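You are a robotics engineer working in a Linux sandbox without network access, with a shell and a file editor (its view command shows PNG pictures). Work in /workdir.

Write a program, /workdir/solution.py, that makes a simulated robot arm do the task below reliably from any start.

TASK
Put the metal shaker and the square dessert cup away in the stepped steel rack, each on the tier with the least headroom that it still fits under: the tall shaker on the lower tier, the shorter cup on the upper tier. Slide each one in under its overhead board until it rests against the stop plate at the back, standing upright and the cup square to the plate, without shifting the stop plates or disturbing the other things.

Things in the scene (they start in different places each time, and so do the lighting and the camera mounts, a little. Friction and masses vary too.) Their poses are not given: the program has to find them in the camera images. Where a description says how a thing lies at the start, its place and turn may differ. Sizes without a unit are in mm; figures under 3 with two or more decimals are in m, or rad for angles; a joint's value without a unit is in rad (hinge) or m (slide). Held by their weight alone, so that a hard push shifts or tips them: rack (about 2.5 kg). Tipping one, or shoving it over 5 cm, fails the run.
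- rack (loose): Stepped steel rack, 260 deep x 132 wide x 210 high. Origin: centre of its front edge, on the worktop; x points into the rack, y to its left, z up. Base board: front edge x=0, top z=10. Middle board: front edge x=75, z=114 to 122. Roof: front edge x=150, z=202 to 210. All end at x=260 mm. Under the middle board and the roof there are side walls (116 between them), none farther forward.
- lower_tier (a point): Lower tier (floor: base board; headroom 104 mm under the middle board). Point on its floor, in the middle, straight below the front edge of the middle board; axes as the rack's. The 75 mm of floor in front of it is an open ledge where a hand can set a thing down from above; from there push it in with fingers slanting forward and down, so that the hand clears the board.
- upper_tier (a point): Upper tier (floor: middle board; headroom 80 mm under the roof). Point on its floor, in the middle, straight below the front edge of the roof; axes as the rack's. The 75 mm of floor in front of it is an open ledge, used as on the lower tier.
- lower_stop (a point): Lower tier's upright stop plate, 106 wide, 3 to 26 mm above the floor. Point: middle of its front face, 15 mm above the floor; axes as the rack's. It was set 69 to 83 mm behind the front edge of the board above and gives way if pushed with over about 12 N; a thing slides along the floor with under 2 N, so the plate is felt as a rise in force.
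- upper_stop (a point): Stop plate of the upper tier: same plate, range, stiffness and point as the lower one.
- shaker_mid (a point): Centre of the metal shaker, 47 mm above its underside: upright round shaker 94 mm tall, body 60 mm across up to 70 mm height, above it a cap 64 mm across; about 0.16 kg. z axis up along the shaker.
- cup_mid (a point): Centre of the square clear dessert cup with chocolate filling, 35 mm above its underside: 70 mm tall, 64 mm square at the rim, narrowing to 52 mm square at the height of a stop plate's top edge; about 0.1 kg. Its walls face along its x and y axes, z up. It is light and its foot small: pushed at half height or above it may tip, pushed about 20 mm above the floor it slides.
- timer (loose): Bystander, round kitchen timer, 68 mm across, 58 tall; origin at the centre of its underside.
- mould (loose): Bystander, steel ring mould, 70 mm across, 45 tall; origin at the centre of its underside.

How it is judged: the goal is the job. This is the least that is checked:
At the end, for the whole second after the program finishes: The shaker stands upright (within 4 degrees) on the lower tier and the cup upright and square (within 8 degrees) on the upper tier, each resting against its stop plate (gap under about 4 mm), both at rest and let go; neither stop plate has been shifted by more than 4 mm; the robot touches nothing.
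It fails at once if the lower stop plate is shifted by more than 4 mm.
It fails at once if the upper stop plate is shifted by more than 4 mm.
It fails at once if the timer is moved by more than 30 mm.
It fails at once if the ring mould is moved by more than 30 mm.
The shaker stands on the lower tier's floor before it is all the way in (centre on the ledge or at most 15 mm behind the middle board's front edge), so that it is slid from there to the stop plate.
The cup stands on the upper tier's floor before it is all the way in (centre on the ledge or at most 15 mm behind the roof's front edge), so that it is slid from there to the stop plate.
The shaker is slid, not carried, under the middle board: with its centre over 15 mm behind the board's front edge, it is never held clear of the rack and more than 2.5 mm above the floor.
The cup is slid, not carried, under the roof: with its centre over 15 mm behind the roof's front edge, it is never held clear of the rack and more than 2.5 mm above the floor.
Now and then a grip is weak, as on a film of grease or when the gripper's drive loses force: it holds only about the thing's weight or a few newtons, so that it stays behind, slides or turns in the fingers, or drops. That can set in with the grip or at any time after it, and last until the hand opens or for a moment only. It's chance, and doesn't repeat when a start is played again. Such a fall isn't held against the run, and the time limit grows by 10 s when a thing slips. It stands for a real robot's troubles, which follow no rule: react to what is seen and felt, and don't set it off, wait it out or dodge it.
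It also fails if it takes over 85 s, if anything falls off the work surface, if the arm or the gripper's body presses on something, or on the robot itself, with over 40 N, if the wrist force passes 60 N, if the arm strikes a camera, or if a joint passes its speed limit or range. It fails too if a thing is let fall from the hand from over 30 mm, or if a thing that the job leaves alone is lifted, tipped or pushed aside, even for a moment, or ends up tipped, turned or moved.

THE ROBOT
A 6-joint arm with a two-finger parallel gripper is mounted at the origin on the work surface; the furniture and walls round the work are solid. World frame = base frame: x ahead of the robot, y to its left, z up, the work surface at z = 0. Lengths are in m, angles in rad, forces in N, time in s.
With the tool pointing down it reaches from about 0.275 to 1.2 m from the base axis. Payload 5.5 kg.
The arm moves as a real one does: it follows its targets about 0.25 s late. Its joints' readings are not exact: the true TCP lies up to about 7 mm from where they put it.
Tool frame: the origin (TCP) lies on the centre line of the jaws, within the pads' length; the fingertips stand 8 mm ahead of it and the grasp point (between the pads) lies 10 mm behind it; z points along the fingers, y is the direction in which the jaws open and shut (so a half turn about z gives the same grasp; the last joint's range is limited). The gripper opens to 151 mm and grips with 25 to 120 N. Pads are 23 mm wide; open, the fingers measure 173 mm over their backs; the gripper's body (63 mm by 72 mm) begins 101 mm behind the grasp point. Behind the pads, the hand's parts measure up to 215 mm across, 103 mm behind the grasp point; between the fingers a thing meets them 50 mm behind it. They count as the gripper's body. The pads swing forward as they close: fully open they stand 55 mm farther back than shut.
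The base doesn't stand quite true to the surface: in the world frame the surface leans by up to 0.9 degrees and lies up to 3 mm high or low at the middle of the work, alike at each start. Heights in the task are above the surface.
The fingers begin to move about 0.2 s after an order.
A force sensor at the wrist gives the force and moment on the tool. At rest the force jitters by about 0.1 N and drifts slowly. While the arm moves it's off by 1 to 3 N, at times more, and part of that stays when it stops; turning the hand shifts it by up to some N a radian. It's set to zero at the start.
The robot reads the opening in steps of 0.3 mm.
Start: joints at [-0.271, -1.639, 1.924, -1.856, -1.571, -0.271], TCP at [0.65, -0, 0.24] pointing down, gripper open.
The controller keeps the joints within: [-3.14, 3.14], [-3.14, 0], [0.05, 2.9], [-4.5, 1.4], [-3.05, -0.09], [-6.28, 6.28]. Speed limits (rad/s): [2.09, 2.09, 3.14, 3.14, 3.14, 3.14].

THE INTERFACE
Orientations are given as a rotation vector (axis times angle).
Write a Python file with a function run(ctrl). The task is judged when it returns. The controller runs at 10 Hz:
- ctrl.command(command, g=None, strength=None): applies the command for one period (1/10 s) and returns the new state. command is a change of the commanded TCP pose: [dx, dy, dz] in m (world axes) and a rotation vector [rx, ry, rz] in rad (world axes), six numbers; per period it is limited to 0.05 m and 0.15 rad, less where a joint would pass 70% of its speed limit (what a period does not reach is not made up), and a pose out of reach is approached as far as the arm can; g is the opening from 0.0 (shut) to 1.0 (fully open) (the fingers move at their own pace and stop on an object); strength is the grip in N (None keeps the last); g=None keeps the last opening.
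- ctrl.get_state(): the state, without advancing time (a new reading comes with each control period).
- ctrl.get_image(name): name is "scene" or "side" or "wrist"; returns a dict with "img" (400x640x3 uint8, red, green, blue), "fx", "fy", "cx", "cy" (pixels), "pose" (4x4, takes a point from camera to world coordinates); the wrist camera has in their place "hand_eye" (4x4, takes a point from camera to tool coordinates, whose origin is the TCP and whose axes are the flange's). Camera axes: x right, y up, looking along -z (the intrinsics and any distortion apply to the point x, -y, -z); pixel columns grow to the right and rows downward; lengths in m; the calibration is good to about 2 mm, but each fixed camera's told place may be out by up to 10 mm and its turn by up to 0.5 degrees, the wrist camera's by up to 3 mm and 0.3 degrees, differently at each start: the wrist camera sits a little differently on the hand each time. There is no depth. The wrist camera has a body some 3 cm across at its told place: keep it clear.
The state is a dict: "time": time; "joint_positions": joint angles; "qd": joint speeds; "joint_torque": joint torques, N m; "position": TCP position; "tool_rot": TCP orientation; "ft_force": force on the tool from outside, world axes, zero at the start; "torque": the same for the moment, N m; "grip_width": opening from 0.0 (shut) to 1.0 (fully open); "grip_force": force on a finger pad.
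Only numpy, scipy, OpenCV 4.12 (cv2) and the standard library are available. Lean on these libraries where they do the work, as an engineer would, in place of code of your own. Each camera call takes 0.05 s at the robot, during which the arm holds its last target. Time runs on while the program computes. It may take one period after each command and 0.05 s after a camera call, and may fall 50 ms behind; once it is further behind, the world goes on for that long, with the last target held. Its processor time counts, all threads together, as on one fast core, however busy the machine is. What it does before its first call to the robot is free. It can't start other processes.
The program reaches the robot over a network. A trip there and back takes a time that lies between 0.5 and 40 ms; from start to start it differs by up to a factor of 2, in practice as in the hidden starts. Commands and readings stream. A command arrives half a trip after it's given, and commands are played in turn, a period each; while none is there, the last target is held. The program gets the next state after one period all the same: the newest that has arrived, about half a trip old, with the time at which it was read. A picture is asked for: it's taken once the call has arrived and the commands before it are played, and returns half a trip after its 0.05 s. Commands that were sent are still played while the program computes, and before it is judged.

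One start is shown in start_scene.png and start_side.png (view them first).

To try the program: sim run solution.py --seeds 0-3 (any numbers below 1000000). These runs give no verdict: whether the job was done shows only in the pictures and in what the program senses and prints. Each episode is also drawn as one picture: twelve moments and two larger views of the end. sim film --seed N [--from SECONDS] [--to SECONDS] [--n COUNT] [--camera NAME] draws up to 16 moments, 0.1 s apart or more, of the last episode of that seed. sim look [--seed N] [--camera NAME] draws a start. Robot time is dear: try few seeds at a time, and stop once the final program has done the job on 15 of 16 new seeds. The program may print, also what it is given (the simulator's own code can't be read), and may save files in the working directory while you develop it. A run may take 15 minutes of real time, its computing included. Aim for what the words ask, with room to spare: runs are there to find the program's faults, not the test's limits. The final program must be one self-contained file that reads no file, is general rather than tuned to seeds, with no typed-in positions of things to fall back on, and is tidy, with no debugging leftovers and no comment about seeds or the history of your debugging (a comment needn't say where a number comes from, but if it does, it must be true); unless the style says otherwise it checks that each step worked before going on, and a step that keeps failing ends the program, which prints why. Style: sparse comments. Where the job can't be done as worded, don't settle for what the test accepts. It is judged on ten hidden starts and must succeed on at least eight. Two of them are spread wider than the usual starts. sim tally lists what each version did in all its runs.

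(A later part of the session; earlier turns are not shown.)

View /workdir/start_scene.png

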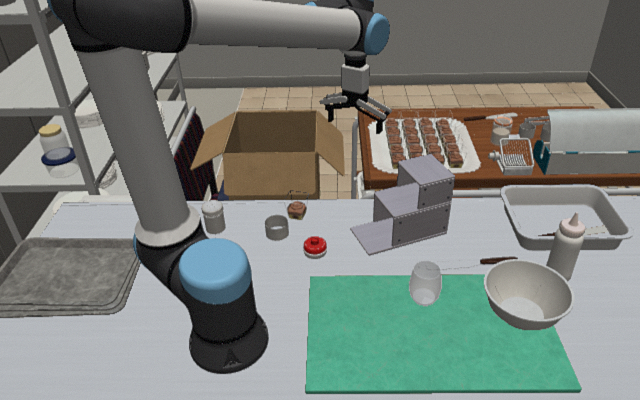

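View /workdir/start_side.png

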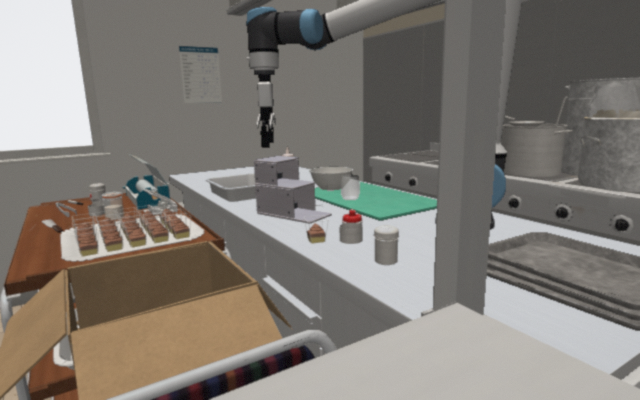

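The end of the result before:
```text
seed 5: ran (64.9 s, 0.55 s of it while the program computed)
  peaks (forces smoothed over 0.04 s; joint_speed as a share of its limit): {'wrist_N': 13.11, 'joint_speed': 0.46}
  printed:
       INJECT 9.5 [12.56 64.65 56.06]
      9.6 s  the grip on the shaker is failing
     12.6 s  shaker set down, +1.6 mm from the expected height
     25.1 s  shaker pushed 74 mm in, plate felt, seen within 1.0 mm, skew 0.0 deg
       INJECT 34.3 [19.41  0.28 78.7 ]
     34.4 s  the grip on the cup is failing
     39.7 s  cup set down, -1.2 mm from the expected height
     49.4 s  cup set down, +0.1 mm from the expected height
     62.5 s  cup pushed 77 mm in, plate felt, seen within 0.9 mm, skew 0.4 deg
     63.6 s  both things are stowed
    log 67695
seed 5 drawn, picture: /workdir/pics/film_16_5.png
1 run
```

```bash
cd /workdir; md5sum solution.py; sim run solution.py --seeds 100-103
```

```text
d975724e0ee7c8ae223b1920d4008f8b  solution.py
seed 100: ran (59.54 s, 0.23 s of it while the program computed)
  peaks (forces smoothed over 0.04 s; joint_speed as a share of its limit): {'wrist_N': 10.4, 'joint_speed': 0.47}
  printed:
     13.8 s  shaker set down, +0.2 mm from the expected height
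     30.1 s  shaker pushed 90 mm in, plate felt, seen within 3.8 mm, skew 0.0 deg
     42.2 s  cup set down, -2.3 mm from the expected height
     57.0 s  cup pushed 83 mm in, plate felt, seen within 3.7 mm, skew 1.2 deg
     58.2 s  both things are stowed
seed 101: ran (55.38 s, 0.23 s of it while the program computed)
  peaks (forces smoothed over 0.04 s; joint_speed as a share of its limit): {'wrist_N': 11.92, 'joint_speed': 0.47}
  printed:
     13.6 s  shaker set down, +1.5 mm from the expected height
     26.5 s  shaker pushed 78 mm in, plate felt, seen within 1.1 mm, skew 0.0 deg
     37.5 s  cup set down, -0.3 mm from the expected height
     52.9 s  cup pushed 85 mm in, plate felt, seen within 1.4 mm, skew 1.4 deg
     54.1 s  both things are stowed
seed 102: ran (63.48 s, 0.38 s of it while the program computed)
  peaks (forces smoothed over 0.04 s; joint_speed as a share of its limit): {'wrist_N': 7.34, 'joint_speed': 0.47}
  printed:
     14.1 s  shaker set down, +1.3 mm from the expected height
     28.4 s  shaker pushed 83 mm in, plate felt, seen within 1.0 mm, skew 0.0 deg
     32.8 s  the grip on the cup is failing
     36.9 s  cup set down, -7.2 mm from the expected height
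     47.4 s  cup set down, +0.2 mm from the expected height
     61.0 s  cup pushed 78 mm in, plate felt, seen within 0.5 mm, skew 2.8 deg
     62.2 s  both things are stowed
seed 103: ran (55.51 s, 0.23 s of it while the program computed)
  peaks (forces smoothed over 0.04 s; joint_speed as a share of its limit): {'wrist_N': 13.83, 'joint_speed': 0.43}
  printed:
     13.0 s  shaker set down, +1.1 mm from the expected height
     28.1 s  shaker pushed 86 mm in, plate felt, seen within 1.8 mm, skew 0.0 deg
     40.5 s  cup set down, -2.3 mm from the expected height
     53.1 s  cup pushed 74 mm in, plate felt, seen within 1.9 mm, skew 1.6 deg
     54.2 s  both things are stowed
seed 100 drawn, picture: /workdir/pics/film_20_100.png
seed 101 drawn, picture: /workdir/pics/film_20_101.png
seed 102 drawn, picture: /workdir/pics/film_20_102.png
seed 103 drawn, picture: /workdir/pics/film_20_103.png
4 run
```

View /workdir/pics/film_20_102.png

```bash
cd /workdir; sim film --seed 102 --from 31.5 --to 39 --n 12 --camera wrist
```

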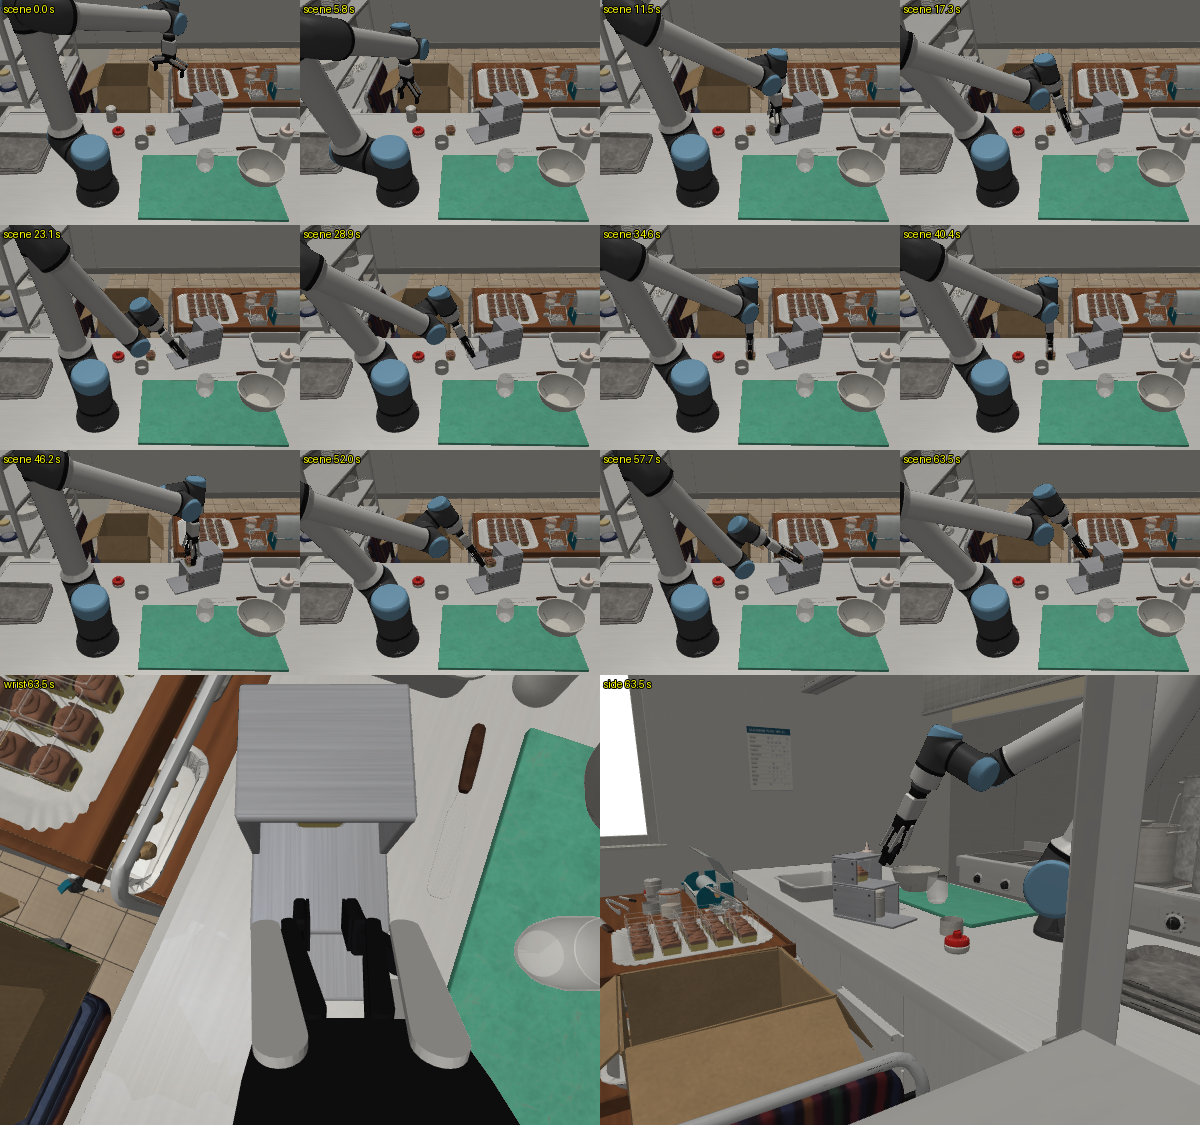

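```text
picture: /workdir/pics/part_1_102.png
```

```bash
cd /workdir; sim run solution.py --seeds 104-109
```

```text
seed 104: ran (55.88 s, 0.34 s of it while the program computed)
  peaks (forces smoothed over 0.04 s; joint_speed as a share of its limit): {'wrist_N': 13.8, 'joint_speed': 0.48}
  printed:
     12.6 s  shaker set down, +1.1 mm from the expected height
     25.7 s  shaker pushed 78 mm in, plate felt, seen within 0.6 mm, skew 0.0 deg
     38.7 s  cup set down, -0.9 mm from the expected height
     53.4 s  cup pushed 83 mm in, plate felt, seen within 2.0 mm, skew 1.4 deg
     54.6 s  both things are stowed
seed 105: ran (54.82 s, 0.38 s of it while the program computed)
  peaks (forces smoothed over 0.04 s; joint_speed as a share of its limit): {'wrist_N': 11.1, 'joint_speed': 0.47}
  printed:
     15.4 s  shaker set down, -0.2 mm from the expected height
     28.5 s  shaker pushed 78 mm in, plate felt, seen within 1.1 mm, skew 0.0 deg
     40.0 s  cup set down, -1.1 mm from the expected height
     52.4 s  cup pushed 74 mm in, plate felt, seen within 0.5 mm, skew 2.2 deg
     53.5 s  both things are stowed
seed 106: ran (56.09 s, 0.33 s of it while the program computed)
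  peaks (forces smoothed over 0.04 s; joint_speed as a share of its limit): {'wrist_N': 10.29, 'joint_speed': 0.46}
  printed:
     14.6 s  shaker set down, +3.9 mm from the expected height
     29.8 s  shaker pushed 87 mm in, plate felt, seen within 0.7 mm, skew 0.0 deg
     41.3 s  cup set down, -2.2 mm from the expected height
     53.7 s  cup pushed 74 mm in, plate felt, seen within 1.0 mm, skew 0.1 deg
     54.8 s  both things are stowed
seed 107: ran (54.96 s, 0.26 s of it while the program computed)
  peaks (forces smoothed over 0.04 s; joint_speed as a share of its limit): {'wrist_N': 14.22, 'joint_speed': 0.5}
  printed:
     12.8 s  shaker set down, +1.6 mm from the expected height
     26.5 s  shaker pushed 80 mm in, plate felt, seen within 1.6 mm, skew 0.0 deg
     40.5 s  cup set down, -1.0 mm from the expected height
     52.4 s  cup pushed 72 mm in, plate felt, seen within 0.3 mm, skew 2.0 deg
     53.6 s  both things are stowed
seed 108: ran (53.11 s, 0.35 s of it while the program computed)
  peaks (forces smoothed over 0.04 s; joint_speed as a share of its limit): {'wrist_N': 10.67, 'joint_speed': 0.47}
  printed:
     13.0 s  shaker set down, +1.4 mm from the expected height
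     25.8 s  shaker pushed 77 mm in, plate felt, seen within 1.1 mm, skew 0.0 deg
     38.2 s  cup set down, +1.8 mm from the expected height
     50.7 s  cup pushed 74 mm in, plate felt, seen within 1.6 mm, skew 1.6 deg
     51.8 s  both things are stowed
seed 109: ran (55.46 s, 0.4 s of it while the program computed)
  peaks (forces smoothed over 0.04 s; joint_speed as a share of its limit): {'wrist_N': 6.81, 'joint_speed': 0.47}
  printed:
     13.4 s  shaker set down, +3.7 mm from the expected height
     27.3 s  shaker pushed 82 mm in, plate felt, seen within 1.3 mm, skew 0.0 deg
     40.2 s  cup set down, -2.0 mm from the expected height
     52.9 s  cup pushed 74 mm in, plate felt, seen within 0.3 mm, skew 3.4 deg
     54.1 s  both things are stowed
seed 104 drawn, picture: /workdir/pics/film_26_104.png
seed 105 drawn, picture: /workdir/pics/film_26_105.png
seed 106 drawn, picture: /workdir/pics/film_26_106.png
seed 107 drawn, picture: /workdir/pics/film_26_107.png
seed 108 drawn, picture: /workdir/pics/film_26_108.png
seed 109 drawn, picture: /workdir/pics/film_26_109.png
6 run
```

```bash
cd /workdir; sim run solution.py --seeds 110-115
```

```text
seed 110: ran (59.21 s, 0.64 s of it while the program computed)
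  peaks (forces smoothed over 0.04 s; joint_speed as a share of its limit): {'wrist_N': 9.82, 'joint_speed': 0.45}
  printed:
     15.7 s  shaker set down, -0.3 mm from the expected height
     28.5 s  shaker pushed 77 mm in, plate felt, seen within 1.0 mm, skew 0.0 deg
     41.3 s  cup set down, -0.1 mm from the expected height
     56.7 s  cup pushed 85 mm in, plate felt, seen within 2.1 mm, skew 0.3 deg
     57.9 s  both things are stowed
seed 111: ran (53.33 s, 0.27 s of it while the program computed)
  peaks (forces smoothed over 0.04 s; joint_speed as a share of its limit): {'wrist_N': 11.33, 'joint_speed': 0.44}
  printed:
     12.3 s  shaker set down, +1.2 mm from the expected height
     26.9 s  shaker pushed 85 mm in, plate felt, seen within 0.8 mm, skew 0.0 deg
     38.4 s  cup set down, +4.9 mm from the expected height
     50.9 s  cup pushed 74 mm in, plate felt, seen within 0.2 mm, skew 0.5 deg
     52.0 s  both things are stowed
seed 112: ran (53.98 s, 0.34 s of it while the program computed)
  peaks (forces smoothed over 0.04 s; joint_speed as a share of its limit): {'wrist_N': 11.61, 'joint_speed': 0.47}
  printed:
     12.9 s  shaker set down, +1.0 mm from the expected height
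     24.9 s  shaker pushed 74 mm in, plate felt, seen within 0.8 mm, skew 0.0 deg
     37.9 s  cup set down, -3.4 mm from the expected height
     51.6 s  cup pushed 79 mm in, plate felt, seen within 0.8 mm, skew 0.7 deg
     52.7 s  both things are stowed
seed 113: ran (57.53 s, 0.45 s of it while the program computed)
  peaks (forces smoothed over 0.04 s; joint_speed as a share of its limit): {'wrist_N': 8.08, 'joint_speed': 0.45}
  printed:
     15.0 s  shaker set down, -0.9 mm from the expected height
     28.4 s  shaker pushed 80 mm in, plate felt, seen within 1.6 mm, skew 0.0 deg
     39.6 s  cup set down, -0.9 mm from the expected height
     55.0 s  cup pushed 85 mm in, plate felt, seen within 1.1 mm, skew 0.7 deg
     56.2 s  both things are stowed
seed 114: ran (66.86 s, 0.45 s of it while the program computed)
  peaks (forces smoothed over 0.04 s; joint_speed as a share of its limit): {'wrist_N': 9.4, 'joint_speed': 0.46}
  printed:
     15.6 s  shaker set down, +0.3 mm from the expected height
     29.7 s  shaker pushed 82 mm in, plate felt, seen within 1.9 mm, skew 0.0 deg
     34.5 s  the grip on the cup is failing
     39.0 s  cup set down, -9.9 mm from the expected height
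     50.2 s  cup set down, +2.5 mm from the expected height
     64.3 s  cup pushed 80 mm in, plate felt, seen within 0.6 mm, skew 0.6 deg
     65.5 s  both things are stowed
seed 115: ran (51.04 s, 0.29 s of it while the program computed)
  peaks (forces smoothed over 0.04 s; joint_speed as a share of its limit): {'wrist_N': 10.37, 'joint_speed': 0.43}
  printed:
     12.8 s  shaker set down, +1.9 mm from the expected height
     24.9 s  shaker pushed 74 mm in, plate felt, seen within 1.0 mm, skew 0.0 deg
     36.3 s  cup set down, +1.6 mm from the expected height
     48.5 s  cup pushed 73 mm in, plate felt, seen within 0.3 mm, skew 2.3 deg
     49.7 s  both things are stowed
seed 110 drawn, picture: /workdir/pics/film_32_110.png
seed 111 drawn, picture: /workdir/pics/film_32_111.png
seed 112 drawn, picture: /workdir/pics/film_32_112.png
seed 113 drawn, picture: /workdir/pics/film_32_113.png
seed 114 drawn, picture: /workdir/pics/film_32_114.png
seed 115 drawn, picture: /workdir/pics/film_32_115.png
6 run
```

```bash
cd /workdir; for s in $(seq 100 115); do p=$(sim film --seed $s --n 2 --camera scene | awk '{print $2}'); cp $p d/ends_$s.png; done; python3 - <<'E'
import cv2,numpy as np,glob
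A=[];B=[]
for s in range(100,116):
    im=cv2.imread(f'd/ends_{s}.png'); a,b=im[150:290,170:470],im[150:290,770:1070]
    d=cv2.convertScaleAbs(cv2.absdiff(a,b),alpha=4); t=np.vstack([b,d]); t=cv2.resize(t,None,fx=1.6,fy=1.6); cv2.putText(t,str(s),(3,18),0,.6,(0,255,255),2); A.append(t)
    f=cv2.imread(glob.glob(f'pics/film_*_{s}.png')[0]); t=np.hstack([cv2.resize(f[825:955,790:940],(277,240),interpolation=cv2.INTER_CUBIC),cv2.resize(f[740:940,240:410],(203,240))]); cv2.putText(t,str(s),(3,18),0,.6,(0,255,255),2); B.append(t)
g=lambda L:np.vstack([np.hstack(L[i:i+4]) for i in range(0,16,4)])
cv2.imwrite('m.png',g(A)); cv2.imwrite('m2.png',cv2.convertScaleAbs(g(B),alpha=1.3))
E
md5sum solution.py; sim tally | tail -8; sed -n 360,520p solution.py
```

View /workdir/m.png

View /workdir/m2.png

```text
d975724e0ee7c8ae223b1920d4008f8b  solution.py
version 3, p2.py: 1 runs, on seeds 3; peak wrist force 13 N, highest fall 0 mm, largest shift of a thing to be left alone 0 mm
version 4, dev.py: 1 runs, on seeds 0; peak wrist force 9 N, highest fall 0 mm, largest shift of a thing to be left alone 0 mm
version 5, dev.py: 3 runs, on seeds 1-2,20; peak wrist force 13 N, highest fall 0 mm, largest shift of a thing to be left alone 0 mm
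version 6, dev.py: 4 runs, on seeds 13-14,18,27; peak wrist force 13 N, highest fall 0 mm, largest shift of a thing to be left alone 1 mm
version 7, dev.py: 1 runs, on seeds 18; peak wrist force 12 N, highest fall 0 mm, largest shift of a thing to be left alone 1 mm
version 8, dev.py: 2 runs, on seeds 3-4; peak wrist force 15 N, highest fall 86 mm, largest shift of a thing to be left alone 4 mm
version 9, dev.py: 1 runs, on seeds 5; peak wrist force 13 N, highest fall 0 mm, largest shift of a thing to be left alone 0 mm
version 10, solution.py as it stands: 16 runs, on seeds 100-115; peak wrist force 14 N, highest fall 0 mm, largest shift of a thing to be left alone 1 mm
    spread = [10 * MM, 10 * MM, 3 * MM, 0, 0, 0.3 * (name == 'cup')]
    fits = [fit(name, T @ pose(0, turn('z', a * DEG)), views, spread, rack) for T in starts for a in yaws]
    return max(fits, key=lambda r: r[1], default=(None, 0.0))


# ---------------------------------------------------------------- arm

GRIP_N = 30
UP = np.array([0, 0, 1.0, 0, 0])


class Failure(Exception):
    """The job cannot go on."""


def hand_rot(yaw, slant=0.0):
    """Fingers down, or slanted forward along the heading yaw; the camera rides on the forward side."""
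    return turn('z', yaw) @ turn('y', -slant) @ turn('x', np.pi)


def tool_pose(way):
    """A way point is x, y, z, yaw, slant."""
    return pose(way[:3], hand_rot(*way[3:]))


def arm_shape(way):
    """The first three joint angles, and how far the wrist stays from the shoulder."""
    upper, fore = 0.6127, 0.5716
    fingers = hand_rot(*way[3:])[:, 2]
    wrist = way[:3] - 0.3913 * fingers
    pan = np.arctan2(wrist[1], wrist[0]) - np.arcsin(min(1, 0.1742 / np.hypot(*wrist[:2])))
    out, side = turn('z', pan).T[:2]
    link = np.cross(fingers, side)
    wrist = wrist - 0.1199 * link / np.linalg.norm(link) - [0, 0, 0.1807]
    span = np.hypot(wrist @ out, wrist[2])
    elbow = np.arccos(np.clip((span ** 2 - upper ** 2 - fore ** 2) / (2 * upper * fore), -1, 1))
    lift = -np.arctan2(wrist[2], wrist @ out) - np.arctan2(fore * np.sin(elbow), upper + fore * np.cos(elbow))
    return np.array([pan, lift, elbow]), span


class Arm:
    def __init__(self, ctrl):
        self.ctrl = ctrl
        self.state = ctrl.get_state()
        self.way = np.r_[self.state['position'], yaw_of(self.tool()), 0.0]
        self.sent = self.tool()
        self.opening = JAW
        self.eye_shift = np.eye(4)

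    def tool(self):
        return pose(self.state['position'], Rot.from_rotvec(self.state['tool_rot']).as_matrix())

    @property
    def force(self):
        return np.asarray(self.state['ft_force'])

    @property
    def width(self):
        return self.state['grip_width'] * JAW

    def step(self, way=None):
        if way is not None:
            self.way = np.array(way, float)
        target = tool_pose(self.way)
        spin = Rot.from_matrix(target[:3, :3] @ self.sent[:3, :3].T).as_rotvec()
        self.state = self.ctrl.command(np.r_[(target - self.sent)[:3, 3], spin],
                                       g=self.opening / JAW, strength=GRIP_N)
        self.sent = target

    def move(self, goal, speed=0.3, stop=None):
        """Straight, smooth move. Returns False if stop() cut it short."""
        start, goal = self.way, np.array(goal, float)
        distance = np.linalg.norm(goal[:3] - start[:3])
        joints = np.array([arm_shape(w)[0] for w in np.linspace(start, goal, 7)])
        joints = np.c_[joints, 0.65 * (joints[:, 0] - np.linspace(start[3], goal[3], 7))]
        seconds = max(1.5 * distance / speed, np.sqrt(6 * distance / 1.2),
                      1.5 * np.linalg.norm(goal[3:] - start[3:]) / 1.2,
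                      1.5 * 6 * np.abs(np.diff(joints, axis=0)).max() / 1.2)
        t = np.linspace(0, 1, int(np.ceil(seconds * 10)) + 1)[1:]
        for u in t * t * (3 - 2 * t):
            self.step(start + u * (goal - start))
            if stop and stop():
                return False
            if np.linalg.norm(self.force) > 25:
                self.step(start + max(0, u - 0.3) * (goal - start))
                raise Failure('the hand ran into something')
        return True

    def rise(self, height):
        self.move(self.way + height * UP)

    def settle(self, within=0.6 * MM):
        for i in range(30):
            miss = np.linalg.inv(tool_pose(self.way)) @ self.tool()
            if np.linalg.norm(miss[:3, 3]) < within and Rot.from_matrix(miss[:3, :3]).magnitude() < 4 * within:
                return
            if i == 14:  # the controller cut a command short: order the remainder
                self.sent = self.tool()
            self.step()
        raise Failure('the arm does not reach its target')

    def set_jaws(self, opening):
        """Order an opening and wait until the fingers reach it or stop on something."""
        self.opening = opening
        for i in range(25):
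            before = self.width
            self.step()
            if abs(self.width - opening) < 1.5 * MM or (i > 3 and abs(self.width - before) < 0.4 * MM):
                return

    def look(self):
        self.settle()
        shot = self.ctrl.get_image('wrist')
        self.state = self.ctrl.get_state()
        return View(shot, self.tool(), self.eye_shift @ shot['hand_eye'], self.width)

    def calibrate_camera(self, views):
        """Correct the camera's told place on the hand by where it sees the open fingertips."""
        tool = views[-1].tool
        seen, support = fit('fingertips', tool, views[-1:], [2 * MM] * 3 + [0] * 3, reaches=(9, 6, 3, 2))
        if support > 0.6:
            self.eye_shift = np.linalg.inv(seen) @ tool
            for view in views:
                view.place(self.eye_shift @ view.hand_eye)


# ---------------------------------------------------------------- the job

PUSH_GAP = 24 * MM
PUSH_EDGE = np.array([11.5 * MM, 0, 8 * MM - pad_setback(PUSH_GAP)])
PLATE_RANGE = np.array([69, 88]) * MM  # behind the board's edge; plates are felt some mm deeper than stated
SEEN = 0.45  # least share of an outline that the pictures must bear out
SIZES = {'shaker': (32, 94), 'cup': (43, 70), 'timer': (34, 58), 'mould': (35, 45)}  # outer radius, height
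STEPS = np.array([((0, -66, -50), (260, 66, 10)), ((75, -66, 0), (260, 66, 122)),
                  ((150, -66, 0), (260, 66, 210))]) * MM


@dataclass
class Item:
    """How a thing is handled. floor and board (its front edge) are in the rack's frame."""
    name: str
    floor: float
    board: float
    body: np.ndarray
    grasp_height: float  # low enough that the pads hold it below its widest part
    grasp_width: float
    push_height: float
    to_fingers: float  # from its centre to where the fingertips touch it
    to_plate: float
    stand_off: float  # from its centre to where the fingertips come down
    slants: tuple  # of the fingers, at the start and the end of the push


ITEMS = [
    Item('shaker', floor=10 * MM, board=75 * MM, body=np.concatenate([ring(32, z, 16) for z in (0, 45, 94)]),
         grasp_height=47 * MM, grasp_width=60 * MM, push_height=20 * MM,
         to_fingers=27.5 * MM, to_plate=30 * MM, stand_off=35 * MM, slants=(15 * DEG, 36 * DEG)),
    Item('cup', floor=122 * MM, board=150 * MM, body=np.r_[square(45, 0, 2), square(55, 35, 2), square(64, 70, 2)],
         grasp_height=38 * MM, grasp_width=58 * MM, push_height=25 * MM,
         to_fingers=26 * MM, to_plate=26 * MM, stand_off=39 * MM, slants=(30 * DEG, 53 * DEG)),
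]
```

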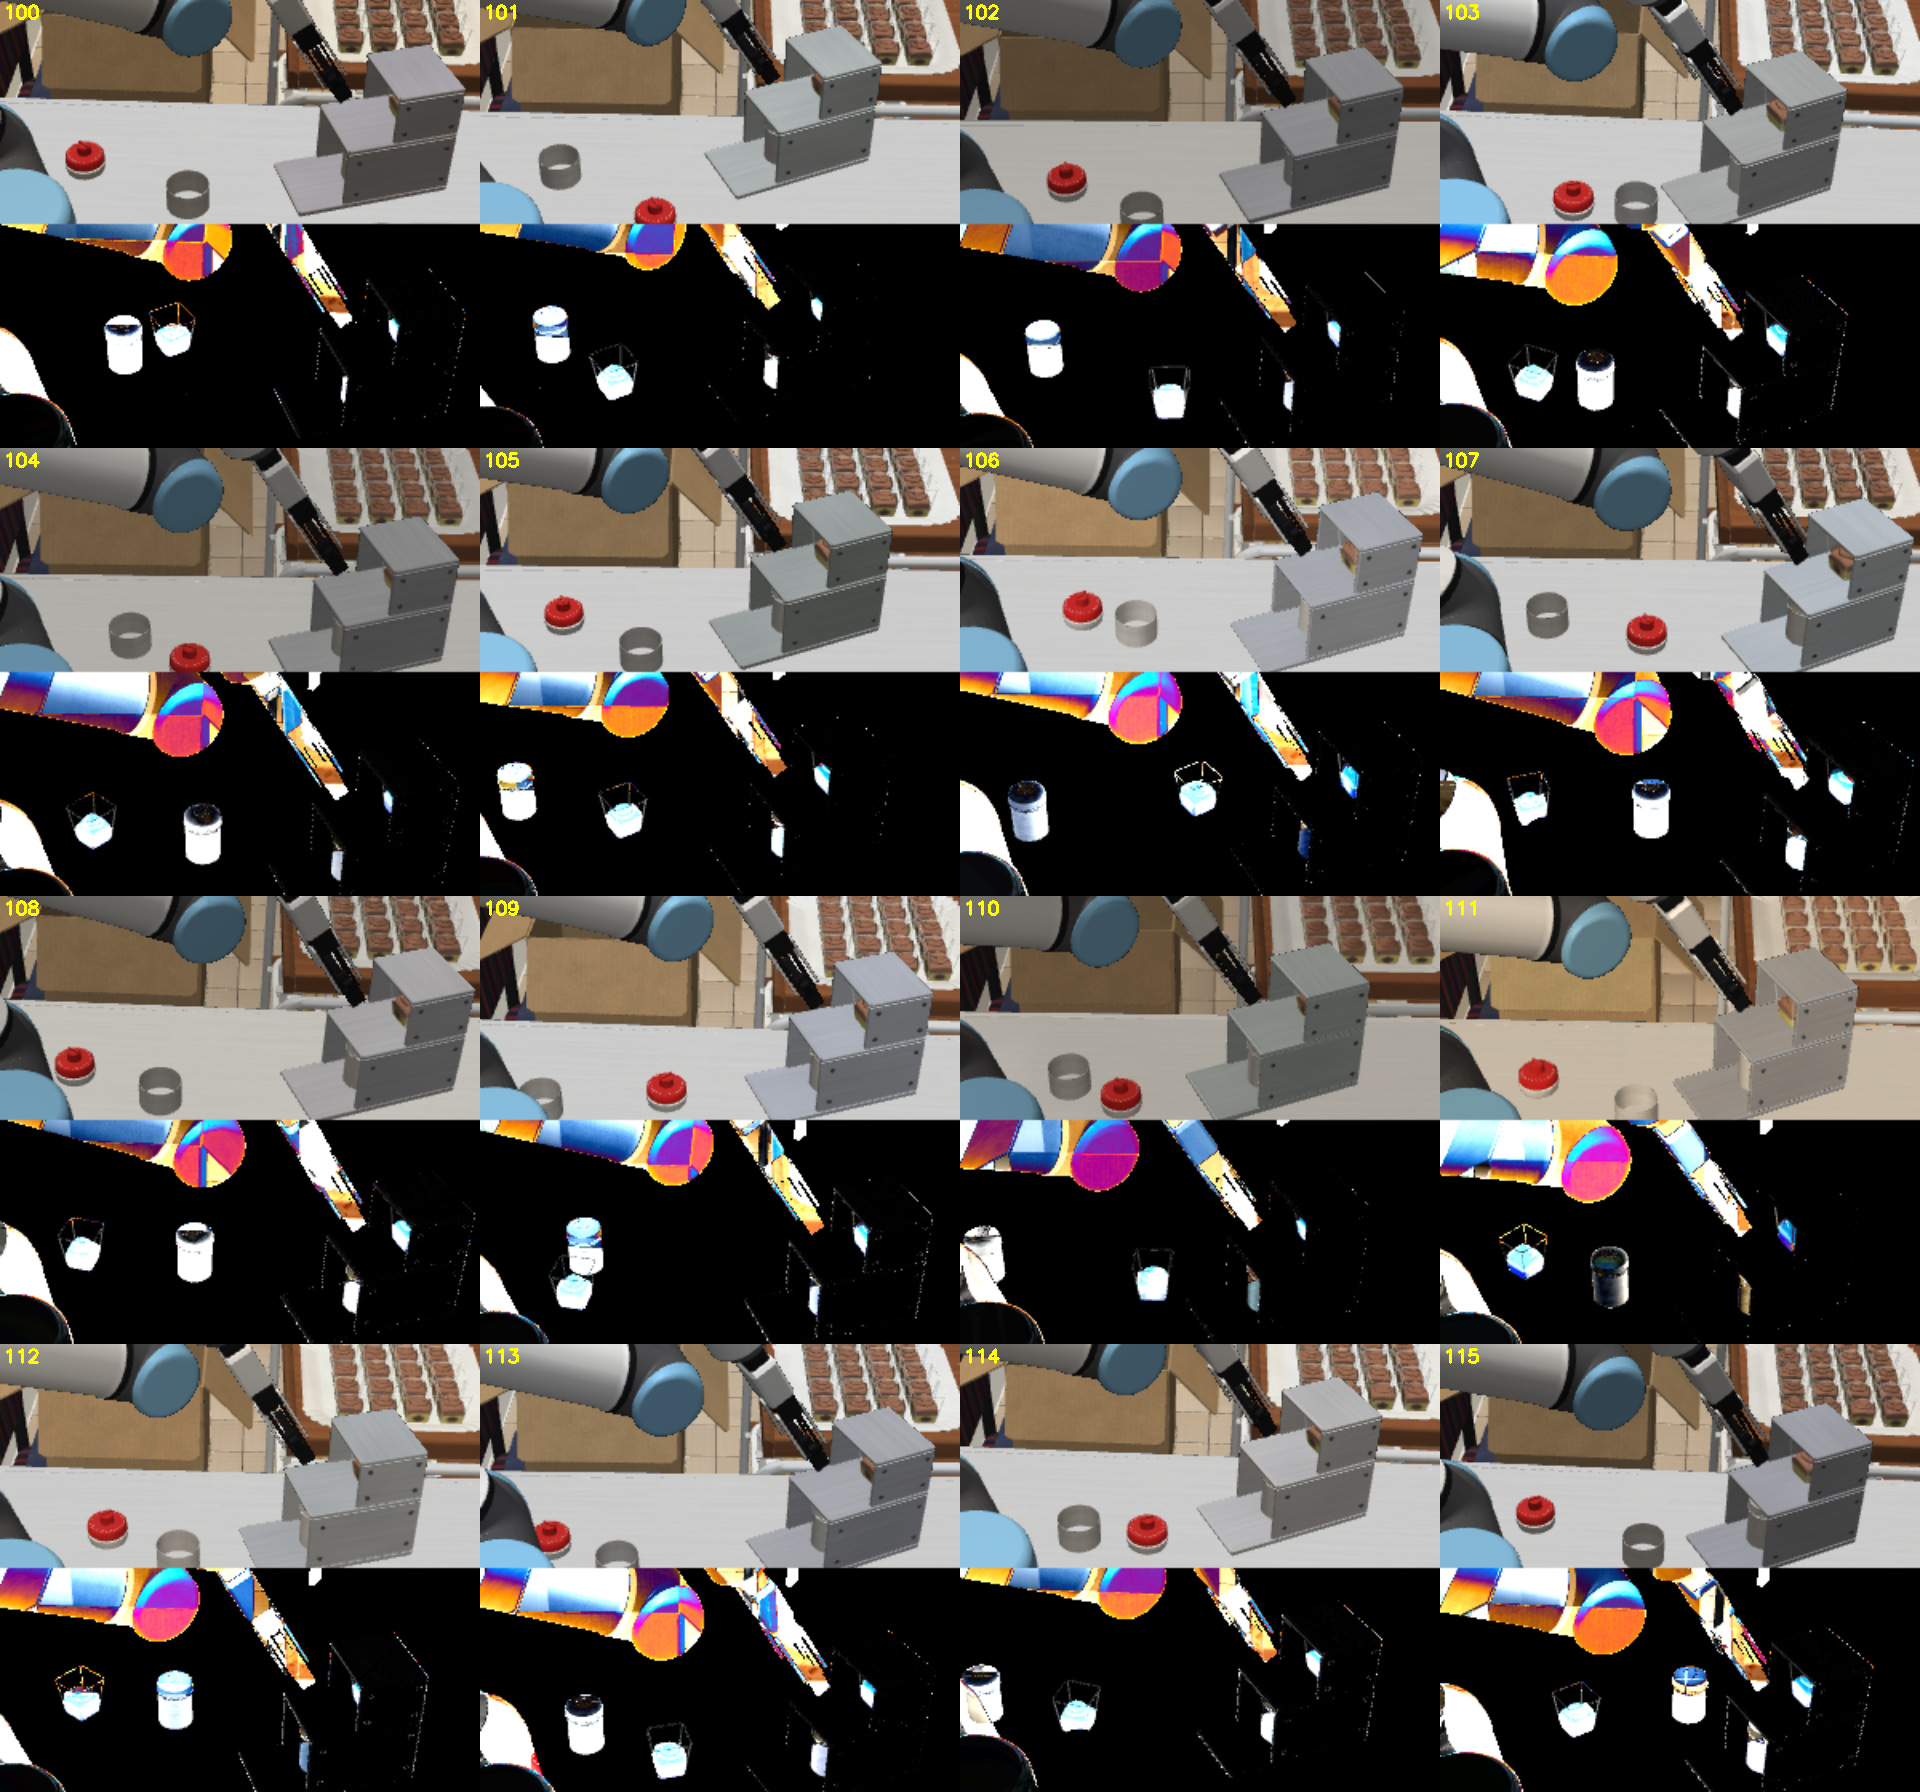

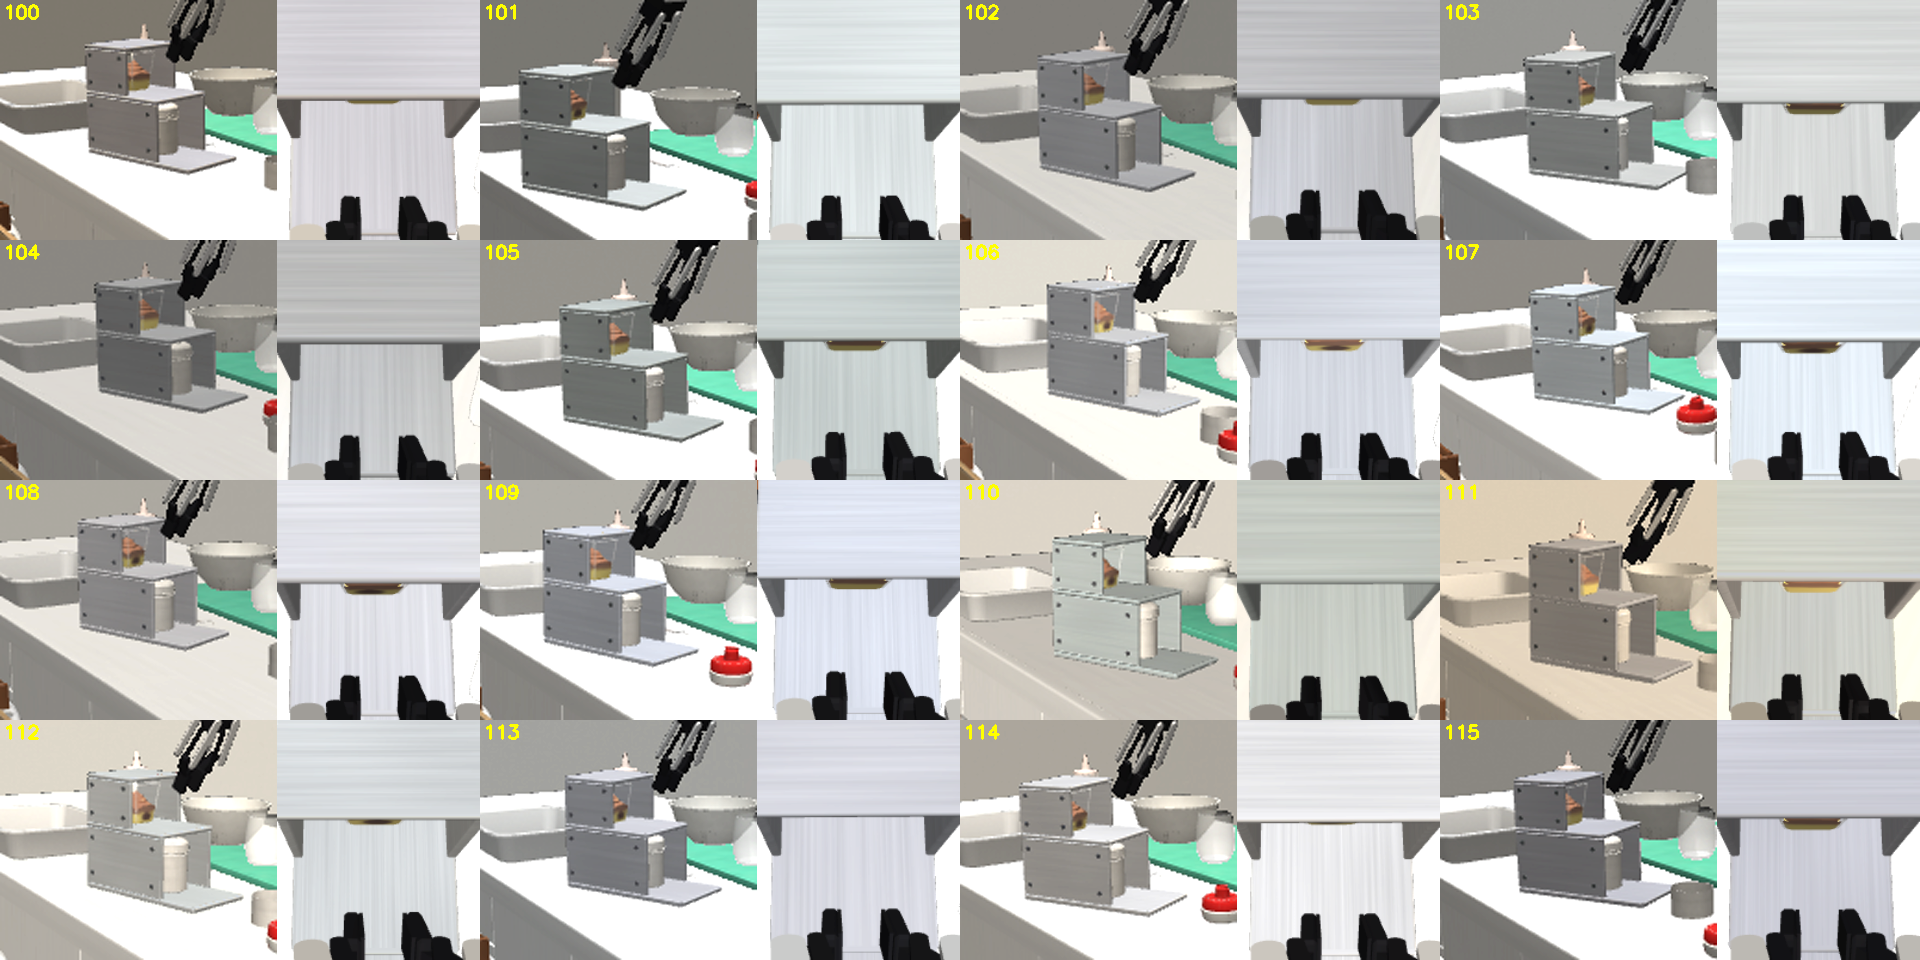

